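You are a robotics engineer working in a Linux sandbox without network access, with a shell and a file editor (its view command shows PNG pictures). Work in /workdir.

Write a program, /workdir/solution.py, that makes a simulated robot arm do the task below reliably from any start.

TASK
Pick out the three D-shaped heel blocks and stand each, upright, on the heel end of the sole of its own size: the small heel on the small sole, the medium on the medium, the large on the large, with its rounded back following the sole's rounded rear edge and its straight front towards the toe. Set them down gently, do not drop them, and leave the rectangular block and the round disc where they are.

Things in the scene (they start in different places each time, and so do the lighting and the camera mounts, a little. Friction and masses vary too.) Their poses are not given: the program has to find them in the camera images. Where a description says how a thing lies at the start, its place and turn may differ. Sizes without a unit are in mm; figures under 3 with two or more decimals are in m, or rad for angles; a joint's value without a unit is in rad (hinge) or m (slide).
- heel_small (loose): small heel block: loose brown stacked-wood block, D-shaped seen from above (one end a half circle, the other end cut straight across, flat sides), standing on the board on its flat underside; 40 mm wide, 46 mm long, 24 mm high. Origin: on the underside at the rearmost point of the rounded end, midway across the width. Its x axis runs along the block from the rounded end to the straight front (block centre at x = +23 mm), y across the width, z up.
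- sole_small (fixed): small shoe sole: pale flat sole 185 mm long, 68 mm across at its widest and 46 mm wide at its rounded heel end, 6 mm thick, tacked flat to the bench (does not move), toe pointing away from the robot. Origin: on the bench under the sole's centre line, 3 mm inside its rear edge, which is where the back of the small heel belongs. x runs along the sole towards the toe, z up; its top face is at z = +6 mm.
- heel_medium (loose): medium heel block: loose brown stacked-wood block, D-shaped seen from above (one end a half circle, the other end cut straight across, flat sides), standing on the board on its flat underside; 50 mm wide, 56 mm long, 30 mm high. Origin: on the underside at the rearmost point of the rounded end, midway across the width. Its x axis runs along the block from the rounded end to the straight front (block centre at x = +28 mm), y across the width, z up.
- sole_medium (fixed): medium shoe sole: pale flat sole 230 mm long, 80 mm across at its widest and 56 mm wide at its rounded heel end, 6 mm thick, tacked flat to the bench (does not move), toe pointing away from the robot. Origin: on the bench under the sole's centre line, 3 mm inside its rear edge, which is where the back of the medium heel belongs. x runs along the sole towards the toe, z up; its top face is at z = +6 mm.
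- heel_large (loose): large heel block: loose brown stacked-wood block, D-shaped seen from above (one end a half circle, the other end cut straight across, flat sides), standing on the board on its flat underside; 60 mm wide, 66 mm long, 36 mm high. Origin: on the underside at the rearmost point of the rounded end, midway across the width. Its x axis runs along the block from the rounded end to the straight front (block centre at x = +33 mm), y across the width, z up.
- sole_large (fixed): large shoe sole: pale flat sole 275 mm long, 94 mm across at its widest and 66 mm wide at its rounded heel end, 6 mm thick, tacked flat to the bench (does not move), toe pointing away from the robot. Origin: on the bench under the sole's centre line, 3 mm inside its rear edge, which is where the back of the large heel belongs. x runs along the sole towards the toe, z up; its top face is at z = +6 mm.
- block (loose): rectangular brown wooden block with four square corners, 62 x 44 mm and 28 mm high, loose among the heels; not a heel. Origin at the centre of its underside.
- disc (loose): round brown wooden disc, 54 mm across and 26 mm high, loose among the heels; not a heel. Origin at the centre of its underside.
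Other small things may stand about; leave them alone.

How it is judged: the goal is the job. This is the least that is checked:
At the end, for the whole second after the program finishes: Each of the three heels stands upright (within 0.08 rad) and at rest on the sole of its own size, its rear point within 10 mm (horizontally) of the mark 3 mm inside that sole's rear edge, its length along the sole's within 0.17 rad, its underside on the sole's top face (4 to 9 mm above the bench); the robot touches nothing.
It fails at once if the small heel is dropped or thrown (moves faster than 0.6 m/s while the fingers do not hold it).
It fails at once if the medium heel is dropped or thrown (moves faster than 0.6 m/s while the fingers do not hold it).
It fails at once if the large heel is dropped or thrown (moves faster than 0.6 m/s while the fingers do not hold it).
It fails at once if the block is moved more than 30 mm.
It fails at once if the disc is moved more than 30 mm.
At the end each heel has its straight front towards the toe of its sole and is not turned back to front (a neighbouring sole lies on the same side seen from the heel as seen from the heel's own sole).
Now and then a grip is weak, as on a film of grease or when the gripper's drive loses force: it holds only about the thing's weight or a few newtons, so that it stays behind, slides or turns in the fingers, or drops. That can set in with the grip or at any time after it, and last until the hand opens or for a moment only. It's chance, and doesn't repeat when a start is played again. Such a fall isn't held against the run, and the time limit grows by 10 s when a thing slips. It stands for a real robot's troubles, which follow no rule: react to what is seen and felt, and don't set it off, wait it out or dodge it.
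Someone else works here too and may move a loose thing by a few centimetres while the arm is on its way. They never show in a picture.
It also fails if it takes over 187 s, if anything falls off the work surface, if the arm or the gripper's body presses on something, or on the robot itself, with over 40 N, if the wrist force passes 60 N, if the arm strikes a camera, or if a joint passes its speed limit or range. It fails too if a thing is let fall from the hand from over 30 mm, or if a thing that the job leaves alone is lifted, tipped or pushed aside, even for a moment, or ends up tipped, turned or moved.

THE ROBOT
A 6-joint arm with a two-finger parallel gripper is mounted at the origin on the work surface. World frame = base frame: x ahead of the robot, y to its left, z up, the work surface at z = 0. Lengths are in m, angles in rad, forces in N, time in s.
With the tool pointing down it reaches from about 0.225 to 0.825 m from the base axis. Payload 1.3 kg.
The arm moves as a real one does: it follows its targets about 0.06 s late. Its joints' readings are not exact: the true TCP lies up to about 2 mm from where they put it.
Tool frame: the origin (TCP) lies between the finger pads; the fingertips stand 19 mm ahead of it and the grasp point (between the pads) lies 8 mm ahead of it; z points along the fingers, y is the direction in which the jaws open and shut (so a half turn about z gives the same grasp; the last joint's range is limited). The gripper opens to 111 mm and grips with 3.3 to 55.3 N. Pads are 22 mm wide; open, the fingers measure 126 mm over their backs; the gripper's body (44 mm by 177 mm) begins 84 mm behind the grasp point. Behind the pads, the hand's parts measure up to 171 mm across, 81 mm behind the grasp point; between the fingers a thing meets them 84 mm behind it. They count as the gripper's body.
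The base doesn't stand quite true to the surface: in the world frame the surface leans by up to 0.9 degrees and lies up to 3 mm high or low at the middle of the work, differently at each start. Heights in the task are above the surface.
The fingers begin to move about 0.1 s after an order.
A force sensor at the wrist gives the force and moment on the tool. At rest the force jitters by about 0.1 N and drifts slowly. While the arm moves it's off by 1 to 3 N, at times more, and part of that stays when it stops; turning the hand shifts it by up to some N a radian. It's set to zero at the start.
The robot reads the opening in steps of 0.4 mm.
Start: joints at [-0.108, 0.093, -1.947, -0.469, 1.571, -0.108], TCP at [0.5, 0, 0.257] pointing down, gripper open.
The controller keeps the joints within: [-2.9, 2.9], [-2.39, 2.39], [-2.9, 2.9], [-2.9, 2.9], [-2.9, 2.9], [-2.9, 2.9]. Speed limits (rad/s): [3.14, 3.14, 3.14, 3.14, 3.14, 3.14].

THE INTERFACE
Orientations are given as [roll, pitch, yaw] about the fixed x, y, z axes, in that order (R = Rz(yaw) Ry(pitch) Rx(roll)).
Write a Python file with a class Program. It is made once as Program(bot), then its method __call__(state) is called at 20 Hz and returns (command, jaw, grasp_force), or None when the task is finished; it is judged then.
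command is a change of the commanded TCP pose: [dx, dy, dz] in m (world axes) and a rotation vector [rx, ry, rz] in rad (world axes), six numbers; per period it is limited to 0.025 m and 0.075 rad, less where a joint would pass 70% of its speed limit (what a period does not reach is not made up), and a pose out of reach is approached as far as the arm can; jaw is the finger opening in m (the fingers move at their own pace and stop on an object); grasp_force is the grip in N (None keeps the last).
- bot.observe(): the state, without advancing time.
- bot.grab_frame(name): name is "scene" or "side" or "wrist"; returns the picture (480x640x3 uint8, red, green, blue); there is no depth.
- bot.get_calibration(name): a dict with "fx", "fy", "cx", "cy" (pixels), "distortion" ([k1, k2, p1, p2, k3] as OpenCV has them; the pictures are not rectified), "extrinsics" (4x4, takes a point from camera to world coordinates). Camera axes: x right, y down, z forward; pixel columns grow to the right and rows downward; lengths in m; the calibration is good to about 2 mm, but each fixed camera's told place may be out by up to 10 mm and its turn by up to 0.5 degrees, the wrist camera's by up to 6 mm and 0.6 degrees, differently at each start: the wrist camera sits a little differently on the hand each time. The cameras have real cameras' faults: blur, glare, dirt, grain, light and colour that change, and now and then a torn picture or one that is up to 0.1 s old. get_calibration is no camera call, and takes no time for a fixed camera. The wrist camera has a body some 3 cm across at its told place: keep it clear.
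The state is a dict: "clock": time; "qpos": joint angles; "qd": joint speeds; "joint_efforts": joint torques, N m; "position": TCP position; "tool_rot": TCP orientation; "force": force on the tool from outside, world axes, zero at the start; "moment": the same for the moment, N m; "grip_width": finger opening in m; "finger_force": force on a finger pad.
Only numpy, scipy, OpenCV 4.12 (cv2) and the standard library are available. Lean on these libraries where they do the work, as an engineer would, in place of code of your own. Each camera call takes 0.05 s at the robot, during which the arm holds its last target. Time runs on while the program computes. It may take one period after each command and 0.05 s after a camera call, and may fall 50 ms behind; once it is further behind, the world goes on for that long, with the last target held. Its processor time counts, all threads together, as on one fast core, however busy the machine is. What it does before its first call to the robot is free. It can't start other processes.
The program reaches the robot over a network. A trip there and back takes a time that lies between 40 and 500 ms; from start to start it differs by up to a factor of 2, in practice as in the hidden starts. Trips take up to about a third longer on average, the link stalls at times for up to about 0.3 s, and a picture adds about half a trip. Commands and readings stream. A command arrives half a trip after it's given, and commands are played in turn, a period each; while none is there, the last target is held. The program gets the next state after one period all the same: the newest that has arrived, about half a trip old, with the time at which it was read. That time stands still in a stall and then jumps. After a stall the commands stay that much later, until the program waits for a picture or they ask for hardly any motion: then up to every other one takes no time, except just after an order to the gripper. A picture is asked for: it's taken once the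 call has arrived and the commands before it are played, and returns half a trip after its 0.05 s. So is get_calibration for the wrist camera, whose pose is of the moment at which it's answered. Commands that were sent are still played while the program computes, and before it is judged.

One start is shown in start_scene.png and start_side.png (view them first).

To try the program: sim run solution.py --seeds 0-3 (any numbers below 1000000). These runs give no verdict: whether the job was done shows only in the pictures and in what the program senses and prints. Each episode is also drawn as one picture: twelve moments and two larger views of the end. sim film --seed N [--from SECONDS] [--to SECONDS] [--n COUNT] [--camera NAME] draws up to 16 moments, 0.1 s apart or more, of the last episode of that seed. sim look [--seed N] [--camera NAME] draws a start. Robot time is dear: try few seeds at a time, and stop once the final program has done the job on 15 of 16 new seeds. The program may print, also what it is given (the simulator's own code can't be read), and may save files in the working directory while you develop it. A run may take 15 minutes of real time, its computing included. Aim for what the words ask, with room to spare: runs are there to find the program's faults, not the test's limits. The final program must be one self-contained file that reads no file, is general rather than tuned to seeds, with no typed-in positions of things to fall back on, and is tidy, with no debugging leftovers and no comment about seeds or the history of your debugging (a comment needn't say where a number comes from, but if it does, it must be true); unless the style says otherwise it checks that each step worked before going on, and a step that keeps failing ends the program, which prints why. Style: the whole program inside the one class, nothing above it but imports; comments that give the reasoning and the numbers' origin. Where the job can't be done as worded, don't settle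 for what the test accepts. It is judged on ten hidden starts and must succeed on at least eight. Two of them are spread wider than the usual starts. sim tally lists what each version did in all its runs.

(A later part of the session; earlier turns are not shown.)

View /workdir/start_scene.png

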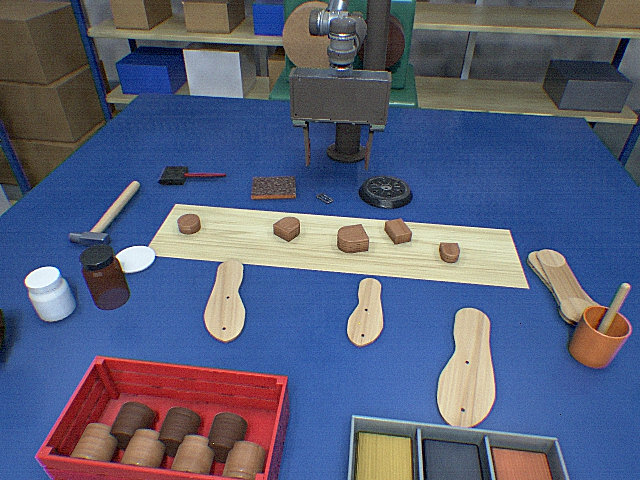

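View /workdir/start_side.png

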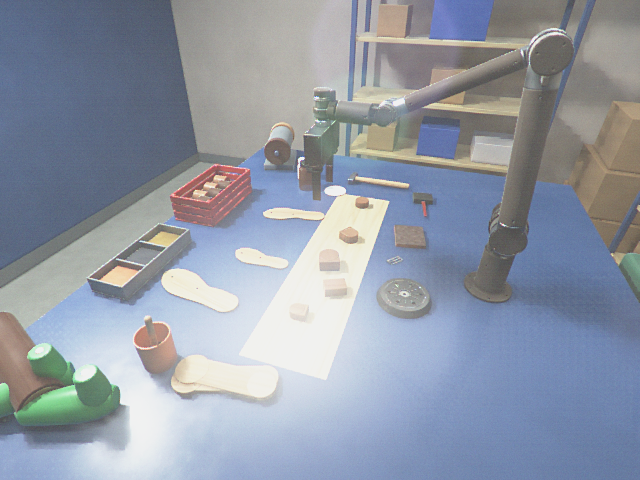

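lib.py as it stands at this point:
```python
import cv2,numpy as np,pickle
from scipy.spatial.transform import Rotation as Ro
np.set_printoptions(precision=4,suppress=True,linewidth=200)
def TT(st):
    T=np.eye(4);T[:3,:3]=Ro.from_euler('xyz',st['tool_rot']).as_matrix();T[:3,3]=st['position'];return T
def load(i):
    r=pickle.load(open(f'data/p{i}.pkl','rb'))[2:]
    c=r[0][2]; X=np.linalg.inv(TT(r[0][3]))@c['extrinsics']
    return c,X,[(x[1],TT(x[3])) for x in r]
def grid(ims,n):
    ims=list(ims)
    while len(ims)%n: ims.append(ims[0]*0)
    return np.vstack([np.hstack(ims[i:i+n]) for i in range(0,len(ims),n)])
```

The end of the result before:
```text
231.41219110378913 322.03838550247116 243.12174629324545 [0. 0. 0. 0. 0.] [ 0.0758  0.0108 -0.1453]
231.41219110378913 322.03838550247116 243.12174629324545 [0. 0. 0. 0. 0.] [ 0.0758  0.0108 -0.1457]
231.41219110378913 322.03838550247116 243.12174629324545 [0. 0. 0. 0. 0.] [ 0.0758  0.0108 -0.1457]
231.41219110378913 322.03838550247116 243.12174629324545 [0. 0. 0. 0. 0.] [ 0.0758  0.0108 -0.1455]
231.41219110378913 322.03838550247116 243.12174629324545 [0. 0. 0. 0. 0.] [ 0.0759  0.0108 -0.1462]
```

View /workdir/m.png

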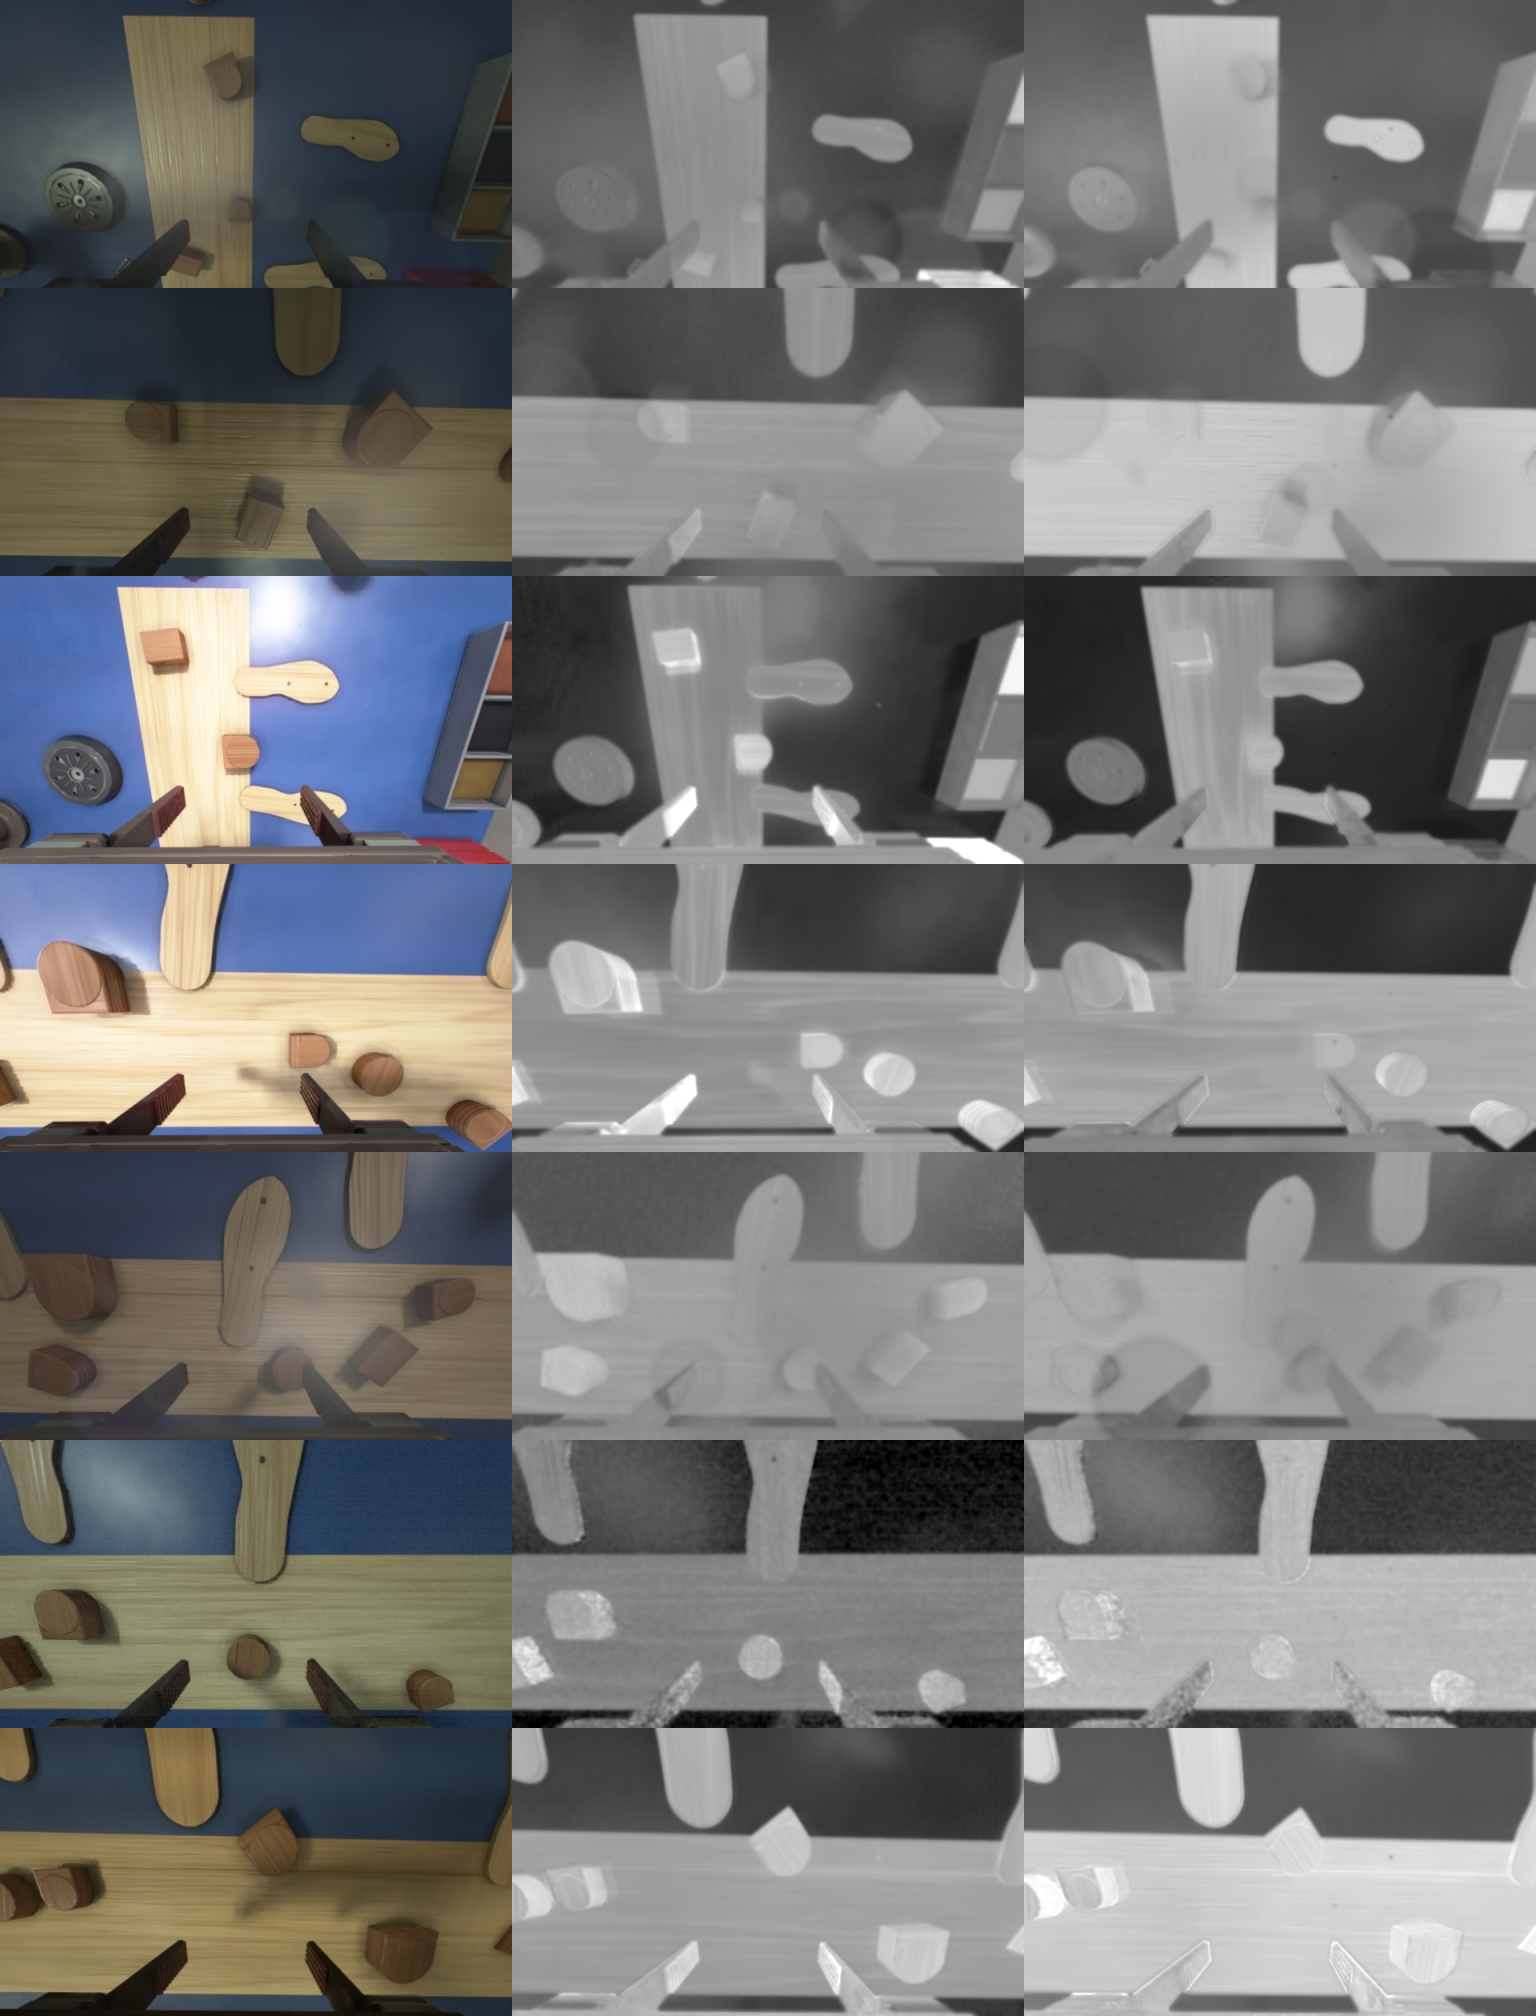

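```bash
cd /workdir; cat > sole_shape.py <<'E'
from lib import *
out=[]
for i in (0,2,3,4):
  c,X,v=load(i); im,T=v[1]; C=T@X
  K=np.array([[c['fx'],0,c['cx']],[0,c['fy'],c['cy']],[0,0,1]])
  W=np.linalg.inv(C); P=K@W[:3]
  s=.0007
  A=np.array([[0,-s,.9],[-s,0,.42],[0,0,.006],[0,0,1]]); A[[0,1]]=[[0,-s,.9],[-s,0,.42]]
  r=cv2.warpPerspective(im,P@A,(1200,680),flags=cv2.INTER_CUBIC|cv2.WARP_INVERSE_MAP)
  out.append(np.clip(r[...,::-1]*(130/r.mean()),0,255).astype(np.uint8))
cv2.imwrite('m.png',cv2.resize(grid(out,2),None,fx=.8,fy=.8))
E
python3 sole_shape.py
```

View /workdir/m.png

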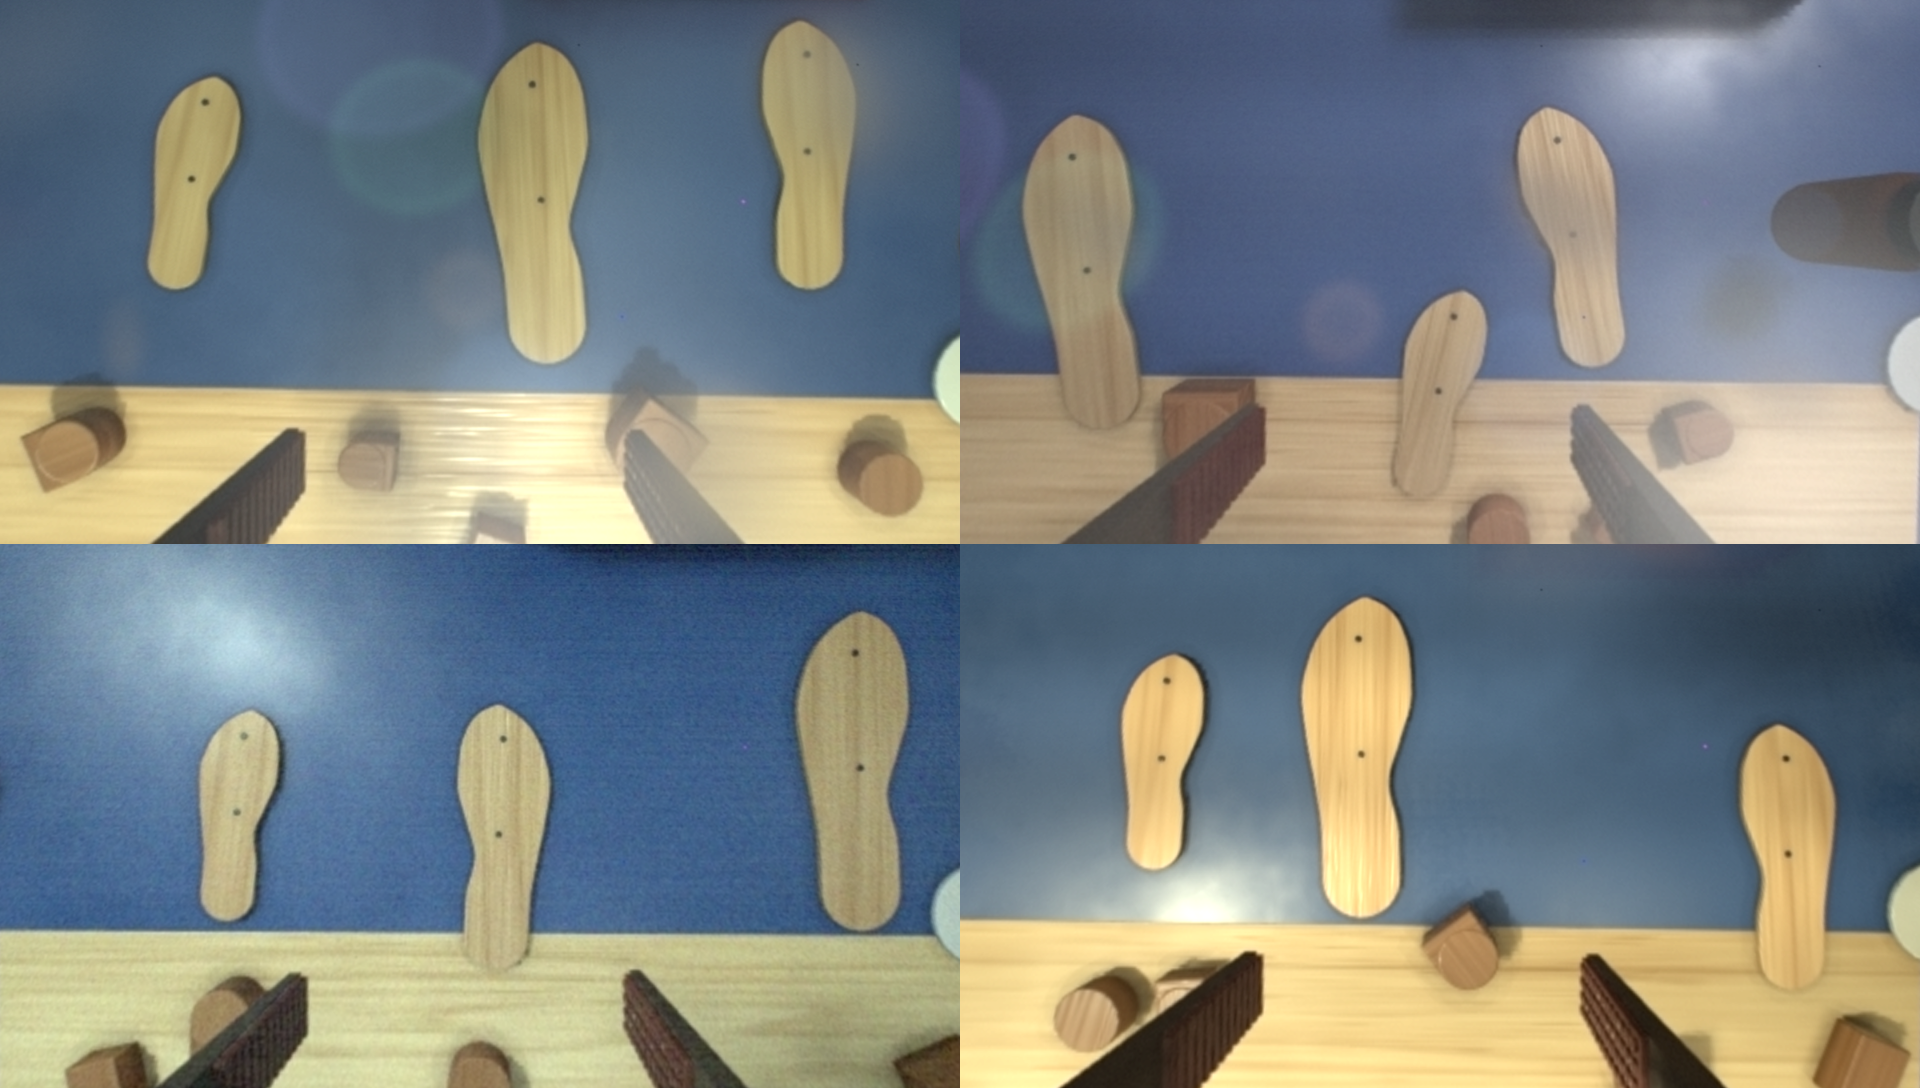

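```bash
cd /workdir; cat > sole_shape.py <<'E'
from lib import *
from scipy.optimize import least_squares
res={0:[],1:[],2:[]};Ls=np.array([.185,.23,.275]);Wh=[.046,.056,.066]
for i in range(5):
 c,X,v=load(i)
 for vi in (1,2,5):
  im,T=v[vi]; C=T@X
  K=np.array([[c['fx'],0,c['cx']],[0,c['fy'],c['cy']],[0,0,1]])
  P=K@np.linalg.inv(C)[:3]; s=.0005
  A=np.array([[0,-s,.92],[-s,0,.42],[0,0,.006],[0,0,1]])
  r=cv2.warpPerspective(im.astype(np.float32),P@A,(1680,1000),flags=cv2.INTER_CUBIC|cv2.WARP_INVERSE_MAP)
  r=cv2.GaussianBlur(r,(0,0),1.5); f=r[...,0]-r[...,2]
  hi=cv2.GaussianBlur(cv2.dilate(f,np.ones((25,25))),(0,0),3);lo=cv2.GaussianBlur(cv2.erode(f,np.ones((25,25))),(0,0),3)
  m=np.where(hi-lo>35,f>(hi+lo)/2,f>5).astype(np.uint8)
  for ct in cv2.findContours(m,cv2.RETR_EXTERNAL,cv2.CHAIN_APPROX_NONE)[0]:
    a=cv2.contourArea(ct)*s*s
    if not .007<a<.022: continue
    p=ct[:,0].astype(float); p=np.c_[.92-s*p[:,1],.42-s*p[:,0]]
    (_,wh,_)=cv2.minAreaRect(p.astype(np.float32)*1000); L=max(wh)/1000; k=np.argmin(abs(Ls-L))
    if abs(L/Ls[k]-1)>.04 or not .68<a/(wh[0]*wh[1]*1e-6)<.8: continue
    q=p-p.mean(0); u=np.linalg.svd(q,full_matrices=False)[2][0]; u*=np.sign(u[0]); th=np.arctan2(u[1],u[0])
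    o=p[np.argmin(q@u)]; R=Wh[k]/2
    def loc(z): 
        cc,ss=np.cos(z[2]),np.sin(z[2]); return (p-z[:2])@np.array([[cc,-ss],[ss,cc]])*Ls[k]/L
    z=np.r_[o,th]; sel=loc(z)[:,0]<.24*Ls[k]
    def f_(z):
        l=loc(z)[sel]; return np.hypot(np.minimum(l[:,0]-R,0),l[:,1])-R
    o=least_squares(f_,z,loss='soft_l1',f_scale=.0005); l=loc(o.x)
    if k==1: l[:,1]*=-1
    res[k].append(l); print(i,vi,k,round(L,4),round(np.std(o.fun)*1000,2),'tip',l[np.argmax(l[:,0])])
ts=np.r_[.02,.05,.1,np.arange(.15,.96,.05),.975,.99]
img=np.full((900,1200,3),255,np.uint8)
for k in res:
  lo=[];hi=[]
  for l in res[k]:
    t=l[:,0]/Ls[k]
    lo.append([l[abs(t-x)<.003,1].min() if (abs(t-x)<.003).any() else np.nan for x in ts]);hi.append([l[abs(t-x)<.003,1].max() if (abs(t-x)<.003).any() else np.nan  for x in ts])
    cv2.polylines(img,[(l*[4000,-3000]+[30,150+300*k]).astype(np.int32)],True,(0,0,0))
  cv2.line(img,(0,150+300*k),(1200,150+300*k),(0,0,255))
  W=[.068,.08,.094][k]
  print(k,len(lo));print(ts);print((np.nanmedian(hi,0)*1000).round(1));print((np.nanmedian(lo,0)*1000).round(1))
  print((np.nanmedian(hi,0)/W).round(3));print((np.nanmedian(lo,0)/W).round(3))
cv2.imwrite('m.png',img)
E
python3 sole_shape.py
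```

View /workdir/m.png

```text
0 1 0 0.1892 0.63 tip [ 0.1852 -0.0095]
0 1 2 0.2805 0.18 tip [ 0.2747 -0.0092]
0 1 1 0.2354 0.5 tip [ 0.2299 -0.0106]
0 2 0 0.191 0.19 tip [ 0.1849 -0.0087]
0 5 1 0.237 0.27 tip [ 0.23   -0.0099]
2 1 1 0.2308 0.38 tip [ 0.2303 -0.01  ]
3 1 0 0.1848 0.61 tip [ 0.1846 -0.0151]
3 1 2 0.2775 1.55 tip [ 0.2736 -0.0357]
3 2 0 0.1838 0.34 tip [ 0.1853 -0.0087]
3 5 2 0.2805 0.6 tip [ 0.2757 -0.0125]
4 1 0 0.1885 0.27 tip [ 0.185  -0.0063]
4 1 2 0.2785 0.42 tip [ 0.2758 -0.0069]
4 2 0 0.1898 0.18 tip [ 0.1849 -0.0075]
0 6
[0.02  0.05  0.1   0.15  0.2   0.25  0.3   0.35  0.4   0.45  0.5   0.55  0.6   0.65  0.7   0.75  0.8   0.85  0.9   0.95  0.975 0.99 ]
[13.2 18.8 22.8 23.6 23.6 23.4 23.6 25.1 26.6 28.1 29.7 30.9 32.1 33.  33.4 32.1 29.4 25.7 19.7 11.2  4.7 -0.4]
[-13.1 -19.1 -22.8 -23.6 -23.6 -23.6 -22.8 -21.1 -19.8 -20.5 -23.8 -27.5 -30.8 -33.8 -35.1 -35.1 -34.8 -33.7 -30.7 -24.9 -19.8 -15.4]
[ 0.194  0.276  0.335  0.347  0.346  0.343  0.347  0.369  0.392  0.413  0.437  0.455  0.472  0.486  0.491  0.471  0.433  0.378  0.29   0.165  0.069 -0.006]
[-0.193 -0.28  -0.336 -0.347 -0.347 -0.347 -0.336 -0.31  -0.292 -0.302 -0.35  -0.405 -0.453 -0.497 -0.516 -0.517 -0.512 -0.495 -0.451 -0.366 -0.292 -0.227]
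1 3
[0.02  0.05  0.1   0.15  0.2   0.25  0.3   0.35  0.4   0.45  0.5   0.55  0.6   0.65  0.7   0.75  0.8   0.85  0.9   0.95  0.975 0.99 ]
[16.3 23.4 28.2 28.5 28.7 28.4 28.8 29.6 31.5 33.2 35.3 36.9 38.6 39.4 39.6 38.2 35.1 30.4 23.9 13.3  6.1  0.1]
[-16.3 -23.5 -27.9 -28.5 -28.9 -29.1 -27.8 -25.3 -22.9 -24.8 -29.2 -32.9 -36.6 -40.4 -41.4 -41.4 -40.9 -39.4 -35.5 -28.7 -22.8 -17.2]
[0.203 0.293 0.353 0.356 0.358 0.355 0.36  0.37  0.393 0.415 0.441 0.461 0.482 0.493 0.496 0.478 0.438 0.38  0.299 0.166 0.076 0.001]
[-0.204 -0.294 -0.349 -0.356 -0.361 -0.363 -0.347 -0.317 -0.286 -0.31  -0.365 -0.411 -0.457 -0.505 -0.518 -0.518 -0.511 -0.493 -0.444 -0.358 -0.285 -0.215]
2 4
[0.02  0.05  0.1   0.15  0.2   0.25  0.3   0.35  0.4   0.45  0.5   0.55  0.6   0.65  0.7   0.75  0.8   0.85  0.9   0.95  0.975 0.99 ]
[19.3 28.1 33.2 33.6 33.8 33.4 33.7 35.1 36.9 38.9 40.9 42.9 44.4 45.7 45.7 44.1 39.9 34.8 27.2 15.2  6.1 -0.8]
[-19.4 -27.5 -33.  -33.9 -34.  -33.8 -32.7 -29.6 -27.4 -28.5 -32.9 -37.8 -42.6 -47.1 -48.7 -48.9 -48.6 -46.9 -43.1 -35.7 -28.8 -22.6]
[ 0.205  0.299  0.353  0.357  0.359  0.356  0.358  0.374  0.393  0.414  0.435  0.456  0.473  0.486  0.487  0.469  0.424  0.37   0.289  0.162  0.065 -0.008]
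[-0.206 -0.293 -0.351 -0.361 -0.362 -0.36  -0.348 -0.315 -0.292 -0.303 -0.349 -0.402 -0.453 -0.501 -0.518 -0.52  -0.517 -0.499 -0.458 -0.38  -0.307 -0.241]
```

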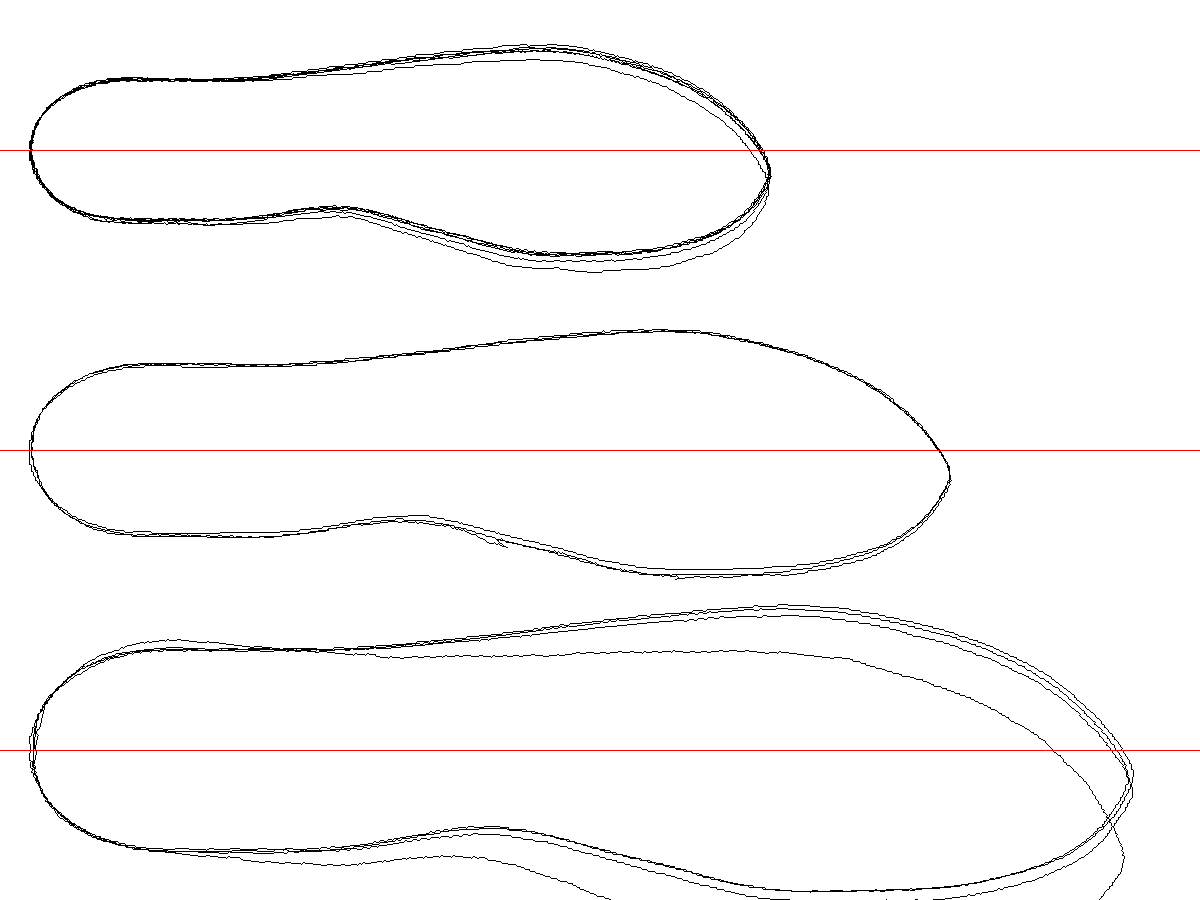

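```bash
cd /workdir; cat > solution.py <<'E'
import itertools
from types import SimpleNamespace

import cv2
import numpy as np
from scipy.optimize import least_squares, linear_sum_assignment
from scipy.spatial.transform import Rotation


class Program:
    """Stands three D-shaped heels on the soles of their sizes.

    All seeing is done with the wrist camera, by fitting the known outlines to colour edges.
    1. Survey. The soles cannot move, so pictures of them with the hand turned three ways also
       give the camera's true seat on the hand and the lean of the bench.
    2. For each heel: look closely, grip, carry, look at heel and sole together, lower until
       the sole is felt, let go, and look again. A heel that is lost on the way or does not
       sit well is simply found and picked up anew.

    Units are m, rad, N and s. Places are in the bench's frame (z = 0 on its surface); a point
    of the plane is a complex number x + iy, and a pose is the array (x, y, yaw).
    """

    class Failure(Exception):
        """The job cannot go on; the text says why."""

    # ---- From the task's description ----
    SIZES = ("small", "medium", "large")
    PIECES = {"small": (0.046, 0.040, 0.024), "medium": (0.056, 0.050, 0.030),  # length, width,
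              "large": (0.066, 0.060, 0.036), "block": (0.062, 0.044, 0.028),   # height
              "disc": (0.054, 0.054, 0.026)}
    SOLES = {"small": (0.185, 0.068, 0.046), "medium": (0.230, 0.080, 0.056),   # length, width,
             "large": (0.275, 0.094, 0.066)}                                    # heel width
    SOLE_TOP = 0.006
    MARK = 0.003                  # the heel's back belongs this far inside the sole's rear edge
    PERIOD = 0.05
    TIME_LIMIT = 187.0
    START = (0.5, 0.0, 0.257)     # the commanded TCP at the start, tool pointing down
    OPEN = 0.111
    TIP = 0.019                   # fingertips ahead of the TCP
    PAD = 0.022                   # width of a pad
    FINGER = 0.0075               # thickness of a finger: (126 - 111) / 2 mm
    SHOULDER = 0.054              # the arm's sideways offset: joint 1 is at -0.108 at 0.5 m

    # ---- Measured in rectified wrist pictures ----
    # A sole's edges ahead of its heel seat: share of the length, then the outer and the waisted
    # edge as shares of the greatest width. The medium sole is the others' mirror image.
    SOLE_EDGES = ((0.30, 0.350, -0.337), (0.35, 0.366, -0.308), (0.40, 0.387, -0.284),
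                  (0.45, 0.408, -0.299), (0.50, 0.431, -0.349), (0.55, 0.451, -0.400),
                  (0.60, 0.469, -0.448), (0.65, 0.482, -0.495), (0.70, 0.485, -0.511),
                  (0.75, 0.467, -0.512), (0.80, 0.426, -0.507), (0.85, 0.370, -0.490),
                  (0.90, 0.287, -0.445), (0.95, 0.160, -0.362), (0.975, 0.066, -0.288),
                  (1.00, -0.100, -0.130))
    MIRRORED = ("medium",)

    # ---- Choices ----
    # TCP x, y, z, yaw. The camera sees about 0.5 m by 1 m of bench from these heights.
    SURVEY = ((0.60, 0.0, 0.29, 0.0), (0.56, 0.16, 0.22, 1.57), (0.56, -0.16, 0.22, -1.57))
    SEARCH = ((0.42, -0.2, 0.2, 0.0), (0.42, 0.2, 0.2, 0.0), (0.58, 0.18, 0.2, 0.0),
              (0.58, -0.18, 0.2, 0.0), (0.45, 0.0, 0.15, 0.0))
    LOOK = 0.095          # TCP height of close looks and empty travel: tips 34 mm over any heel
    CARRY = 0.052         # a carried heel's underside: 10 mm over the large heel on its sole
    GRIP = 18.0           # some 20 times the weight of the large heel
    TOUCH = 3.5           # more than the force sensor's error in slow motion
    WRIST_RANGE = 2.75    # joint 6 stops at 2.9
    GOOD_FIT = 0.6        # share of the visible outline that must lie on colour edges
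    SEATED = (0.003, 0.05)    # accepted error of a placed heel: under a third of the tolerance
    TRIES = 6             # per heel

    def __init__(self, bot):
        self.bot = bot
        self.shapes = {name: self.piece_shape(name) for name in self.PIECES}
        self.sole_shapes = {size: self.sole_shape(size) for size in self.SIZES}
        self.bench = np.eye(4)        # bench frame to world
        self.mount = None             # camera frame to tool frame
        self.lens = self.distortion = None
        self.soles = {}               # size: pose of the middle of the rear edge
        self.pieces = {}              # name: latest sighting (pose of the middle of the outline)
        self.target = np.array([*self.START, 0.0])
        self.commanded = self.tool_frame(self.target)
        self.jaw = self.OPEN
        self.state = None
        self.steps = self.run()

    def __call__(self, state):
        self.state = state
        try:
            return next(self.steps, None)
        except self.Failure as failure:
            print(f"Stopped at {state['clock']:.0f} s: {failure}")
            return None

    # ------------------------------------------------------------------ geometry

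    @staticmethod
    def frame(position, rotation):
        matrix = np.eye(4)
        matrix[:3, :3], matrix[:3, 3] = rotation.as_matrix(), position
        return matrix

    def tool_frame(self, target):
        """World frame of the tool at (x, y, z, yaw), pointing squarely at the bench."""
        return self.bench @ self.frame(target[:3], Rotation.from_euler("xyz", [np.pi, 0, target[3]]))

    def read_frame(self, state):
        return self.frame(state["position"], Rotation.from_euler("xyz", state["tool_rot"]))

    def on_bench(self, tool):
        """(x, y, z, yaw) of a world frame of the tool."""
        local = np.linalg.inv(self.bench) @ tool
        return np.array([*local[:3, 3], np.arctan2(local[1, 0], local[0, 0])])

    @staticmethod
    def wrap(angle):
        return (angle + np.pi) % (2 * np.pi) - np.pi

    @staticmethod
    def spot(pose):
        return pose[..., 0] + 1j * pose[..., 1]

    def place_points(self, pose, points):
        return self.spot(pose) + np.exp(1j * pose[2]) * points

    def compose(self, pose, local):
        point = self.place_points(pose, self.spot(np.asarray(local)))
        return np.array([point.real, point.imag, pose[2] + local[2]])

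    def relative(self, pose, other):
        """The other pose as seen from the first."""
        point = (self.spot(other) - self.spot(pose)) * np.exp(-1j * pose[2])
        return np.array([point.real, point.imag, self.wrap(other[2] - pose[2])])

    @staticmethod
    def make_shape(corners, height, count, colour):
        """A prism: evenly spaced points and outward normals of an anticlockwise polygon."""
        ring = np.append(corners, corners[0])
        along = np.append(0, np.cumsum(abs(np.diff(ring))))
        at = (np.arange(count) + 0.5) * along[-1] / count
        tangents = np.interp(at + 5e-4, along, ring) - np.interp(at - 5e-4, along, ring)
        return SimpleNamespace(corners=corners, points=np.interp(at, along, ring), height=height,
                               normals=-1j * tangents / abs(tangents), colour=colour)

    def piece_shape(self, name):
        length, width, height = self.PIECES[name]
        front = length / 2 + 0.5j * width * np.array([-1, 1])
        if name == "disc":
            corners = width / 2 * np.exp(2j * np.pi * np.arange(48) / 48)
        elif name == "block":
            corners = np.append(front, -front)
        else:
            back = width / 2 * np.exp(1j * np.pi * np.linspace(0.5, 1.5, 25))
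            corners = np.append(front, back + (width - length) / 2)
        return self.make_shape(corners, height, 56, "brown")

    def sole_shape(self, size):
        length, width, heel = self.SOLES[size]
        share, outer, waisted = np.array(self.SOLE_EDGES).T
        corners = np.concatenate([heel / 2 * (1 + np.exp(1j * np.pi * np.linspace(0.5, 1.5, 25))),
                                  [0.27 * length - 0.5j * heel],
                                  share * length + 1j * waisted * width,
                                  (share * length + 1j * outer * width)[::-1]])
        if size in self.MIRRORED:
            corners = corners.conj()[::-1]
        return self.make_shape(corners, self.SOLE_TOP, 120, "pale")

    def gap(self, points, shape, pose):
        """Least distance from the points to a shape's outline; negative inside it."""
        outline = self.place_points(pose, shape.corners) * 1000
        polygon = np.column_stack([outline.real, outline.imag]).astype(np.float32)
        return -max(cv2.pointPolygonTest(polygon, (p.real, p.imag), True)
                    for p in np.atleast_1d(points) * 1000) / 1000

    def floor(self, points):
        """Height of what lies under the points: a sole or the bench."""
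        on_sole = any(self.gap(points, self.sole_shapes[size], pose) < 0
                      for size, pose in self.soles.items())
        return self.SOLE_TOP if on_sole else 0.0

    def seat(self, size):
        """The pose that a heel is to have."""
        return self.compose(self.soles[size], (self.MARK + self.PIECES[size][0] / 2, 0, 0))

    def seat_error(self, size):
        """Distance of the heel's back from its mark, and its turn against the sole."""
        back = self.compose(self.pieces[size].pose, (-self.PIECES[size][0] / 2, 0, 0))
        x, y, turn = self.relative(self.soles[size], back)
        return np.array([np.hypot(x - self.MARK, y), abs(turn)])

    # ------------------------------------------------------------------ pictures

    def make_view(self, image, state):
        """Two colour maps of a wrist picture, NaN where the hand is in the way.

        Ratios of colours do not change in shadow. "pale" (red over blue) parts wood from the
        blue mat. "brown" (red over green) parts the pieces from pale wood; the share of green
        over blue that is taken off it is the board's own ratio of the two, about 0.35, so that
        haze and glare leave the board's value alone. Counting from the board's median takes
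        out the colour of the light, and the floor under it wipes out the edges to the mat.
        """
        image = cv2.undistort(image, self.lens, self.distortion).astype(np.float32)
        red, green, blue = cv2.split(np.log(cv2.GaussianBlur(image, (0, 0), 1.0) + 6))
        pale, brown = red - blue, red - green - 0.35 * (green - blue)
        hidden = self.hand_mask(state["grip_width"])
        values = pale[~hidden][::7]
        levels = np.clip(128 + 80 * values, 0, 255).astype(np.uint8)
        wood = levels > cv2.threshold(levels, 0, 1, cv2.THRESH_OTSU)[0]
        board = np.median(brown[~hidden][::7][wood]) if wood.any() else 0.0
        brown = np.maximum(brown - board, -0.02)
        pale[hidden] = brown[hidden] = np.nan
        return SimpleNamespace(pale=pale, brown=brown, tool=self.read_frame(state))

    def hand_mask(self, opening):
        """Pixels that show the fingers or the gripper's body, with 3 mm to spare."""
        def pixels(xs, ys, zs):
            corners = np.array(list(itertools.product(xs, ys, zs))).T
            return np.column_stack(self.project(self.mount, *corners)).astype(np.int32)

        mask = np.zeros((480, 640), np.uint8)
        half = self.PAD / 2 + 0.003
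        for side in (-1, 1):
            ys = side * (opening / 2 + np.array([-0.003, self.FINGER + 0.004]))
            finger = pixels((-half, half), ys, (self.TIP + 0.003, -0.076))
            cv2.fillConvexPoly(mask, cv2.convexHull(finger), 1)
        # The body is 44 mm thick, and the hand's parts begin 73 mm behind the TCP.
        mask[pixels((0.025,), (-0.08, 0.08), (-0.070,))[:, 1].min():] = 1
        return mask > 0

    def camera(self, view):
        return np.linalg.inv(self.bench) @ view.tool @ self.mount

    def project(self, camera, x, y, z):
        rows = (self.lens @ np.linalg.inv(camera)[:3]).astype(np.float32)
        u, v, depth = (a * x + b * y + (c * z + d) for a, b, c, d in rows)
        return u / depth, v / depth

    def sample(self, view, colour, points, z):
        u, v = self.project(self.camera(view), points.real, points.imag, z)
        u, v = (a.reshape(-1, a.shape[-1]).astype(np.float32) for a in (u, v))
        return cv2.remap(getattr(view, colour), u, v, cv2.INTER_LINEAR,
                         borderValue=np.nan).reshape(points.shape)

    @staticmethod
    def grid(step):
        """Points over the bench in front of the robot, as far out as a toe can lie."""
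        return np.arange(0.22, 0.98, step)[:, None] + 1j * np.arange(-0.52, 0.52, step)

    # ------------------------------------------------------------------ outline fitting

    def trace(self, view, shape, poses, base, reach):
        """For each pose, seeks the colour edge across each point of the shape's silhouette.

        The silhouette runs along the lower rim of the sides that face the camera and along
        the upper rim of the others. reach is the length of the search in pixels, either way.
        """
        eye = self.camera(view)[:3, 3]
        turns = np.exp(1j * poses[:, 2:])
        points, normals = self.spot(poses)[:, None] + turns * shape.points, turns * shape.normals
        facing = ((complex(*eye[:2]) - points) * normals.conj()).real > 0
        z = (base + shape.height * ~facing).astype(np.float32)
        pixel = (eye[2] - base) / self.lens[0, 0]
        across = (pixel * np.arange(-reach - 2, reach + 3)).astype(np.float32)
        lines = points.astype(np.complex64)[..., None] + normals.astype(np.complex64)[..., None] * across
        profile = self.sample(view, shape.colour, lines, z[..., None])
        drops = profile[..., :-2] - profile[..., 2:]
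        visible = np.isfinite(drops[..., reach:reach + 3]).all(-1)
        drops = np.nan_to_num(drops)
        nearness = np.exp(-0.5 * (np.arange(-reach, reach + 1) / reach) ** 2)
        best = np.argmax(drops[..., 1:-1] * nearness, -1)[..., None]
        before, peak, after = (np.take_along_axis(drops, best + i, -1)[..., 0] for i in range(3))
        # A parabola through the three samples places the edge between pixels.
        between = np.clip(0.5 * (after - before) / np.maximum(2 * peak - before - after, 1e-6), -1, 1)
        # An edge counts fully if it has 40% of the outline's typical contrast and beats the grain.
        grain = 0.025 if shape.colour == "brown" else 0.08
        full = np.maximum(0.4 * np.percentile(peak, 75, axis=1, keepdims=True), grain)
        return SimpleNamespace(points=points, normals=normals, z=z, pixel=pixel, visible=visible,
                               offsets=(best[..., 0] - reach + between) * pixel,
                               weights=visible * np.clip(peak / full, 0, 1) ** 2)

    def fit(self, view, shape, poses, base, reaches=(8, 4, 3), stiffness=0.05):
        """Pulls several first guesses onto the edges at once; returns the one that fits best.

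        stiffness ties a pose to its guess as strongly as so many edge points would.
        """
        guesses = np.atleast_2d(poses).astype(float)
        poses = guesses.copy()
        tie = stiffness * np.diag([1, 1, np.mean(abs(shape.points)) ** 2])
        for reach in reaches:
            edges = self.trace(view, shape, poses, base, reach)
            lever = ((edges.points - self.spot(poses)[:, None]).conj() * edges.normals).imag
            slopes = np.stack([edges.normals.real, edges.normals.imag, lever], -1)
            change, misses = np.zeros_like(poses), 0 * edges.offsets
            for _ in range(3):      # reweighted least squares, so that stray edges drop out
                weights = edges.weights / (1 + (misses / (0.3 * reach * edges.pixel)) ** 2) ** 2
                weighted = (slopes * weights[..., None]).transpose(0, 2, 1)
                pull = weighted @ edges.offsets[..., None] + tie @ (guesses - poses)[..., None]
                change = np.linalg.solve(weighted @ slopes + tie, pull)[..., 0]
                misses = edges.offsets - (slopes @ change[..., None])[..., 0]
            poses += change
        support = (edges.weights * np.exp(-0.5 * (misses / (1.3 * edges.pixel)) ** 2)).mean(1)
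        seen = edges.visible.mean(1)
        scores = support / np.maximum(seen, 0.3)
        best = np.argmax(scores * np.sqrt(seen))
        return SimpleNamespace(pose=poses[best], score=scores[best], seen=seen[best], base=base)

    # ------------------------------------------------------------------ soles and calibration

    def find_soles(self, view):
        """Slides each sole's outline over a top view of the edges, at turns of up to 0.8 rad."""
        step = 0.003
        grid = self.grid(step)
        pale = cv2.GaussianBlur(self.sample(view, "pale", grid, self.SOLE_TOP), (5, 5), 1.0)
        slope = np.nan_to_num(np.dstack(np.gradient(pale)))
        slope /= np.linalg.norm(slope, axis=2, keepdims=True) + 0.03
        found = []
        for size, shape in self.sole_shapes.items():
            guesses = []
            for yaw in np.arange(-0.8, 0.81, 0.064):
                points, normals = np.exp(1j * yaw) * np.array([shape.points, shape.normals])
                corner = complex(points.real.min(), points.imag.min())
                cells = np.round((points - corner) / step)
                rows, columns = cells.real.astype(int), cells.imag.astype(int)
                template = np.zeros((rows.max() + 1, columns.max() + 1, 2), np.float32)
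                np.add.at(template, (rows, columns), -np.column_stack([normals.real, normals.imag]))
                _, value, _, (column, row) = cv2.minMaxLoc(cv2.matchTemplate(slope, template, cv2.TM_CCORR))
                origin = grid[row, column] - corner
                guesses.append((value, origin.real, origin.imag, yaw))
            found += [(size, self.fit(view, shape, guess[1:], 0.0, (5, 3, 3)))
                      for guess in sorted(guesses, reverse=True)[:8]]
        # A heel end on the board shows no edge, so little more than half an outline may show.
        for size, sole in sorted(found, key=lambda item: -item[1].score * item[1].seen):
            middle = self.place_points(sole.pose, self.SOLES[size][0] * np.array([0.3, 0.5, 0.7]))
            if size not in self.soles and sole.score > 0.4 and not self.floor(middle):
                self.soles[size] = sole.pose

    def calibrate(self, views):
        """Adjusts camera mount, bench and soles until the soles' edges agree in all views."""
        rays, tools, sole_index, points, normals, heights = [], [], [], [], [], []
        for view, (index, size) in itertools.product(views, enumerate(self.SIZES)):
            shape = self.sole_shapes[size]
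            sole = self.fit(view, shape, self.soles[size], 0.0, (12, 8, 4, 3))
            if sole.score < 0.4 or sole.seen < 0.5:
                continue
            edges = self.trace(view, shape, sole.pose[None], 0.0, 3)
            keep = (edges.weights[0] > 0.9) & (abs(edges.offsets[0]) < 2 * edges.pixel)
            hits, z = (edges.points + edges.normals * edges.offsets)[0, keep], edges.z[0, keep]
            u, v = self.project(self.camera(view), hits.real, hits.imag, z)
            rays += list(np.column_stack([u, v, np.ones_like(u)]) @ np.linalg.inv(self.lens).T)
            tools += [view.tool] * len(z)
            sole_index += [index] * len(z)
            points += list(shape.points[keep])
            normals += list(shape.normals[keep])
            heights += list(z)
        if len(set(sole_index)) < 3:
            raise self.Failure("the soles' outlines could not be followed from view to view")
        rays, tools, sole_index, points, normals, heights = map(
            np.array, (rays, tools, sole_index, points, normals, heights))
        # Unknowns: camera shift and turn, bench height and lean (spreads: about half of the
        # task's bounds), how far blur widens a sole, and a shift and turn for each sole.
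        spread = np.array([0.003] * 3 + [0.006] * 3 + [0.0017, 0.008, 0.008, 0.001] + [0.05, 0.05, 0.2] * 3)
        first = np.array([self.soles[size] for size in self.SIZES])

        def unpack(scaled):
            x = scaled * spread
            mount = self.mount @ self.frame(x[:3], Rotation.from_rotvec(x[3:6]))
            # The bench leans about the middle of the work, which lies under the start pose.
            bench = self.frame((0, 0, x[6] + x[8] * self.START[0]), Rotation.from_rotvec([x[7], x[8], 0]))
            return mount, bench, x[9], first + x[10:].reshape(3, 3)

        def residuals(scaled):
            mount, bench, widening, soles = unpack(scaled)
            cameras = np.linalg.inv(bench) @ tools @ mount
            eyes, directions = cameras[:, :3, 3], (cameras[:, :3, :3] @ rays[..., None])[..., 0]
            hits = eyes + directions * ((heights - eyes[:, 2]) / directions[:, 2])[:, None]
            local = (self.spot(hits) - self.spot(soles)[sole_index]) * np.exp(-1j * soles[sole_index, 2])
            misses = ((local - points) * normals.conj()).real - widening
            # The points of one view share the arm's error, so each is given a wide 4 mm.
            return np.append(misses / 0.004, scaled)

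        solution = least_squares(residuals, np.zeros(len(spread)), max_nfev=8)
        misfit = 0.004 * np.std(solution.fun[:len(rays)])
        if misfit > 0.003:
            raise self.Failure(f"the views of the soles disagree by {misfit * 1000:.1f} mm")
        self.mount, self.bench, _, soles = unpack(solution.x)
        self.soles = dict(zip(self.SIZES, soles))
        print("DBG calib", np.round(solution.x[:10] * spread[:10] * 1000, 1), round(misfit * 1000, 2), len(rays))

    def refit_sole(self, view, size):
        """Corrects a sole from a close view, which shares the arm's error with the placing.

        Only the edge well ahead of the seat is used: the heel hides or mimics the rest.
        """
        whole = self.sole_shapes[size]
        ahead = whole.points.real > self.PIECES[size][0] + 0.02
        shape = SimpleNamespace(**{**vars(whole), "points": whole.points[ahead], "normals": whole.normals[ahead]})
        sole = self.fit(view, shape, self.soles[size], 0.0, (5, 3, 3), stiffness=0.5)
        print("DBG sole", size, np.round(self.relative(self.soles[size], sole.pose) * 1000, 1), round(sole.score, 2), round(sole.seen, 2))
        if sole.score > self.GOOD_FIT and sole.seen > 0.5:
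            self.soles[size] = sole.pose

    # ------------------------------------------------------------------ loose pieces

    def brown_spots(self, view):
        """Middles of the brown patches of about a piece's size, strongest first."""
        grid = self.grid(0.003)
        brown = self.sample(view, "brown", grid, 0.018)
        valid = np.isfinite(brown)
        brown = np.clip(np.nan_to_num(brown), 0, 0.3)
        blobs = cv2.GaussianBlur(brown, (0, 0), 4.5) - cv2.GaussianBlur(brown, (0, 0), 9)
        peaks = valid & (blobs == cv2.dilate(blobs, np.ones((11, 11)))) & (blobs > 0.012)
        peaks &= abs(grid) < 0.825      # the arm's reach
        return grid[peaks][np.argsort(-blobs[peaks])][:12]

    def identify(self, view, spot):
        """The best fit of each of the five shapes to one brown patch."""
        base, fits = self.floor(spot), []
        for name, shape in self.shapes.items():
            yaws = np.arange({"disc": 1, "block": 6}.get(name, 12)) * np.pi / 6
            guesses = np.column_stack(np.broadcast_arrays(spot.real, spot.imag, yaws))
            reach = int(np.clip(0.011 * self.lens[0, 0] / self.camera(view)[2, 3], 6, 12))
            rough = self.fit(view, shape, guesses, base, (reach, 6, 3))
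            fits.append(self.fit(view, shape, rough.pose, base, (4, 3)))
        return fits

    def update_pieces(self, view, skip=None):
        """Enters the pieces that the view shows into the map; returns their names."""
        fits = [self.identify(view, spot) for spot in self.brown_spots(view)]
        if not fits:
            return set()
        scores = np.array([[fit.score * (fit.seen > 0.55) for fit in row] for row in fits])
        scores *= (scores > self.GOOD_FIT) & (scores == scores.max(1, keepdims=True))
        eye, names, seen = self.camera(view)[:3, 3], list(self.shapes), set()
        for row, column in zip(*linear_sum_assignment(scores * [[fit.seen for fit in row] for row in fits], maximize=True)):
            name, new = names[column], fits[row][column]
            if not scores[row, column] or name == skip:
                continue
            new.distance = np.linalg.norm(eye - [*new.pose[:2], 0])
            old = self.pieces.get(name)
            if old is not None:
                there = self.fit(view, self.shapes[name], old.pose, old.base, (3, 3))
                if abs(self.spot(new.pose) - self.spot(old.pose)) < 0.006 and there.score > new.score - 0.1:
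                    seen.add(name)
                    if new.distance > 1.25 * old.distance:
                        continue        # it has not moved, and it was seen better before
                elif there.seen < 0.55 and new.score < old.score - 0.1:
                    continue            # its old place is out of sight, and this is a poorer match
            self.pieces[name] = new
            seen.add(name)
        # A piece that was mistaken for another cannot share its place with it.
        for name, other in itertools.product(seen, set(self.pieces) - seen):
            if other in self.pieces and abs(self.spot(self.pieces[name].pose - self.pieces[other].pose)) < 0.025:
                del self.pieces[other]
        return seen

    def run(self):
        yield
E
cat > vt.py <<'E'
from lib import *
import sys,time,importlib,solution
cv2.setNumThreads(1)
def draw(P,view,im):
    im=np.clip(im[...,::-1]*(110/im[:330].mean()),0,255).astype(np.uint8).copy()
    im[np.isnan(view.pale)]//=2
    for col,sh,pose,base in [((0,255,0),P.sole_shapes[k],p,0) for k,p in P.soles.items()]+[((255,255,0) if k in P.SIZES else (0,0,255),P.shapes[k],p.pose,p.base) for k,p in P.pieces.items()]:
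        e=P.trace(view,sh,pose[None],base,3); u,v=P.project(P.camera(view),e.points.real,e.points.imag,e.z)
        for a,b in zip(u[0],v[0]):
            if 0<=a<639 and 0<=b<479: im[int(b+.5),int(a+.5)]=col
    return im[:360]
if __name__=='__main__':
 for i in map(int,sys.argv[1:]):
  r=pickle.load(open(f'data/p{i}.pkl','rb'))[2:]; c,X,_=load(i)
  P=solution.Program(None); P.mount=X; P.lens=np.array([[c['fx'],0,c['cx']],[0,c['fy'],c['cy']],[0,0,1]]); P.distortion=c['distortion']
  t=time.time(); V=[P.make_view(x[1],x[3]) for x in r]; t1=time.time()
  P.find_soles(V[1]); t2=time.time(); print(P.soles)
  P.calibrate([V[k] for k in (0,1,2,5)]); t3=time.time(); print('t',(t1-t)/9,t2-t1,t3-t2)
  out=[]
  for k,x in enumerate(r):
    v=P.make_view(x[1],x[3]); t=time.time(); seen=P.update_pieces(v); print(' view',k,round(time.time()-t,2),sorted(seen))
    for s in P.brown_spots(v):
      f=P.identify(v,s); b=np.argmax([a.score for a in f])
      if f[b].score>.45: print('     ',np.array([a.score for a in f]).round(2),list(P.shapes)[b].ljust(6),f[b].pose.round(4),round(f[b].seen,2))
    out.append(draw(P,v,x[1]))
  cv2.imwrite(f'v{i}.png',grid(out,3))
E
OMP_NUM_THREADS=1 python3 vt.py 0 2
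```

```text
{'small': array([ 0.6484,  0.2711, -0.1538]), 'medium': array([ 0.6504, -0.2907,  0.0089]), 'large': array([ 0.5838, -0.0642,  0.1063])}
DBG calib [-2.1 -3.6  5.9  1.3  3.2 -8.8  2.1 -1.7 -7.9  0.6] 0.58 759
t 0.008596685197618272 0.4892232418060303 0.04432988166809082
 view 0 0.07 ['block', 'large', 'medium']
      [0.59 0.54 0.44 0.39 0.49] small  [ 0.4944 -0.3343  5.1071] 1.0
      [0.83 0.78 0.16 0.23 0.1 ] small  [ 0.6873 -0.4375  6.3537] 0.39
      [0.52 0.61 0.41 0.48 0.5 ] medium [0.5194 0.3335 1.9708] 1.0
      [0.4  0.43 0.76 0.57 0.32] large  [ 0.5257 -0.1404  5.6218] 1.0
      [0.55 0.47 0.28 0.6  0.32] block  [ 0.4209 -0.0093 -0.3332] 1.0
 view 1 0.05 ['medium']
      [0.54 0.57 0.51 0.57 0.15] block  [0.5198 0.3315 2.0048] 1.0
      [0.65 0.65 0.26 0.49 0.39] medium [ 0.5023 -0.3266  1.0061] 1.0
 view 2 0.04 ['medium']
      [0.7  0.7  0.71 0.69 0.33] large  [ 0.4128 -0.0131  5.9173] 0.3
      [0.44 0.73 0.52 0.46 0.62] medium [0.5183 0.3364 1.9762] 1.0
      [0.57 0.44 0.32 0.4  0.26] small  [0.5384 0.1129 4.6538] 1.0
 view 3 0.08 ['block', 'large', 'medium', 'small']
      [0.6  0.52 0.56 0.65 0.36] block  [ 0.4198 -0.005   2.8093] 1.0
      [0.38 0.51 0.63 0.29 0.44] large  [ 0.5249 -0.1364  5.8875] 1.0
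      [0.51 0.78 0.39 0.48 0.56] medium [0.5148 0.3355 1.9851] 1.0
      [0.76 0.47 0.3  0.46 0.29] small  [0.534  0.1119 4.6433] 1.0
      [0.45 0.47 0.57 0.57 0.3 ] large  [ 0.5215 -0.1383  4.6681] 1.0
      [0.63 0.39 0.03 0.23 0.26] small  [ 0.2728 -0.1975  6.473 ] 0.75
 view 4 0.05 ['disc', 'large', 'small']
      [0.47 0.55 0.31 0.37 0.62] disc   [ 0.4964 -0.3389  0.0019] 1.0
      [0.52 0.66 0.95 0.61 0.59] large  [ 0.6931 -0.4503  5.2057] 0.48
      [0.83 0.37 0.33 0.43 0.34] small  [0.5387 0.1068 4.6573] 1.0
      [0.61 0.54 0.39 0.52 0.27] small  [ 0.4156 -0.0091  2.837 ] 1.0
      [0.47 0.48 0.68 0.53 0.27] large  [ 0.5264 -0.1435  5.6638] 1.0
 view 5 0.06 []
      [0.32 0.47 0.19 0.58 0.02] block  [ 0.1958 -0.4209  1.7292] 0.5
      [0.65 0.82 0.98 0.58 0.78] large  [ 0.6918 -0.4466  4.5699] 0.34
      [0.53 0.56 0.29 0.38 0.58] disc   [ 0.4971 -0.336  -0.0237] 1.0
      [0.45 0.46 0.52 0.51 0.26] large  [ 0.5253 -0.1405  5.7139] 1.0
      [0.47 0.08 0.04 0.33 0.  ] small  [0.4351 0.0012 1.8195] 0.3
 view 6 0.06 []
      [0.42 0.51 0.21 0.29 0.46] medium [ 0.4953 -0.3313  1.6062] 1.0
      [0.48 0.24 0.06 0.1  0.12] small  [0.5328 0.0697 6.2666] 0.55
      [0.32 0.35 0.43 0.56 0.19] block  [ 0.5336 -0.1467  0.9397] 1.0
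      [0.4  0.39 0.5  0.41 0.17] large  [ 0.5264 -0.1454  5.7735] 0.91
 view 7 0.04 ['small']
      [0.71 0.35 0.23 0.3  0.28] small  [0.5369 0.1089 4.6316] 1.0
      [0.34 0.41 0.3  0.56 0.2 ] block  [ 0.5338 -0.1493  0.9158] 1.0
      [0.45 0.39 0.21 0.33 0.19] small  [ 0.4301 -0.0121  4.3795] 1.0
 view 8 0.02 ['medium']
      [0.57 0.35 0.16 0.41 0.19] small  [0.5346 0.1112 4.6374] 1.0
      [0.49 0.65 0.28 0.46 0.52] medium [0.5161 0.3333 1.9922] 1.0
{'medium': array([ 0.58  , -0.1375,  0.158 ]), 'large': array([0.5271, 0.295 , 0.1306])}
Traceback (most recent call last):
  File "/workdir/vt.py", line 18, in <module>
    P.calibrate([V[k] for k in (0,1,2,5)]); t3=time.time(); print('t',(t1-t)/9,t2-t1,t3-t2)
    ~~~~~~~~~~~^^^^^^^^^^^^^^^^^^^^^^^^^^^
  File "/workdir/solution.py", line 340, in calibrate
    sole = self.fit(view, shape, self.soles[size], 0.0, (12, 8, 4, 3))
                                 ~~~~~~~~~~^^^^^^
KeyError: 'small'
```

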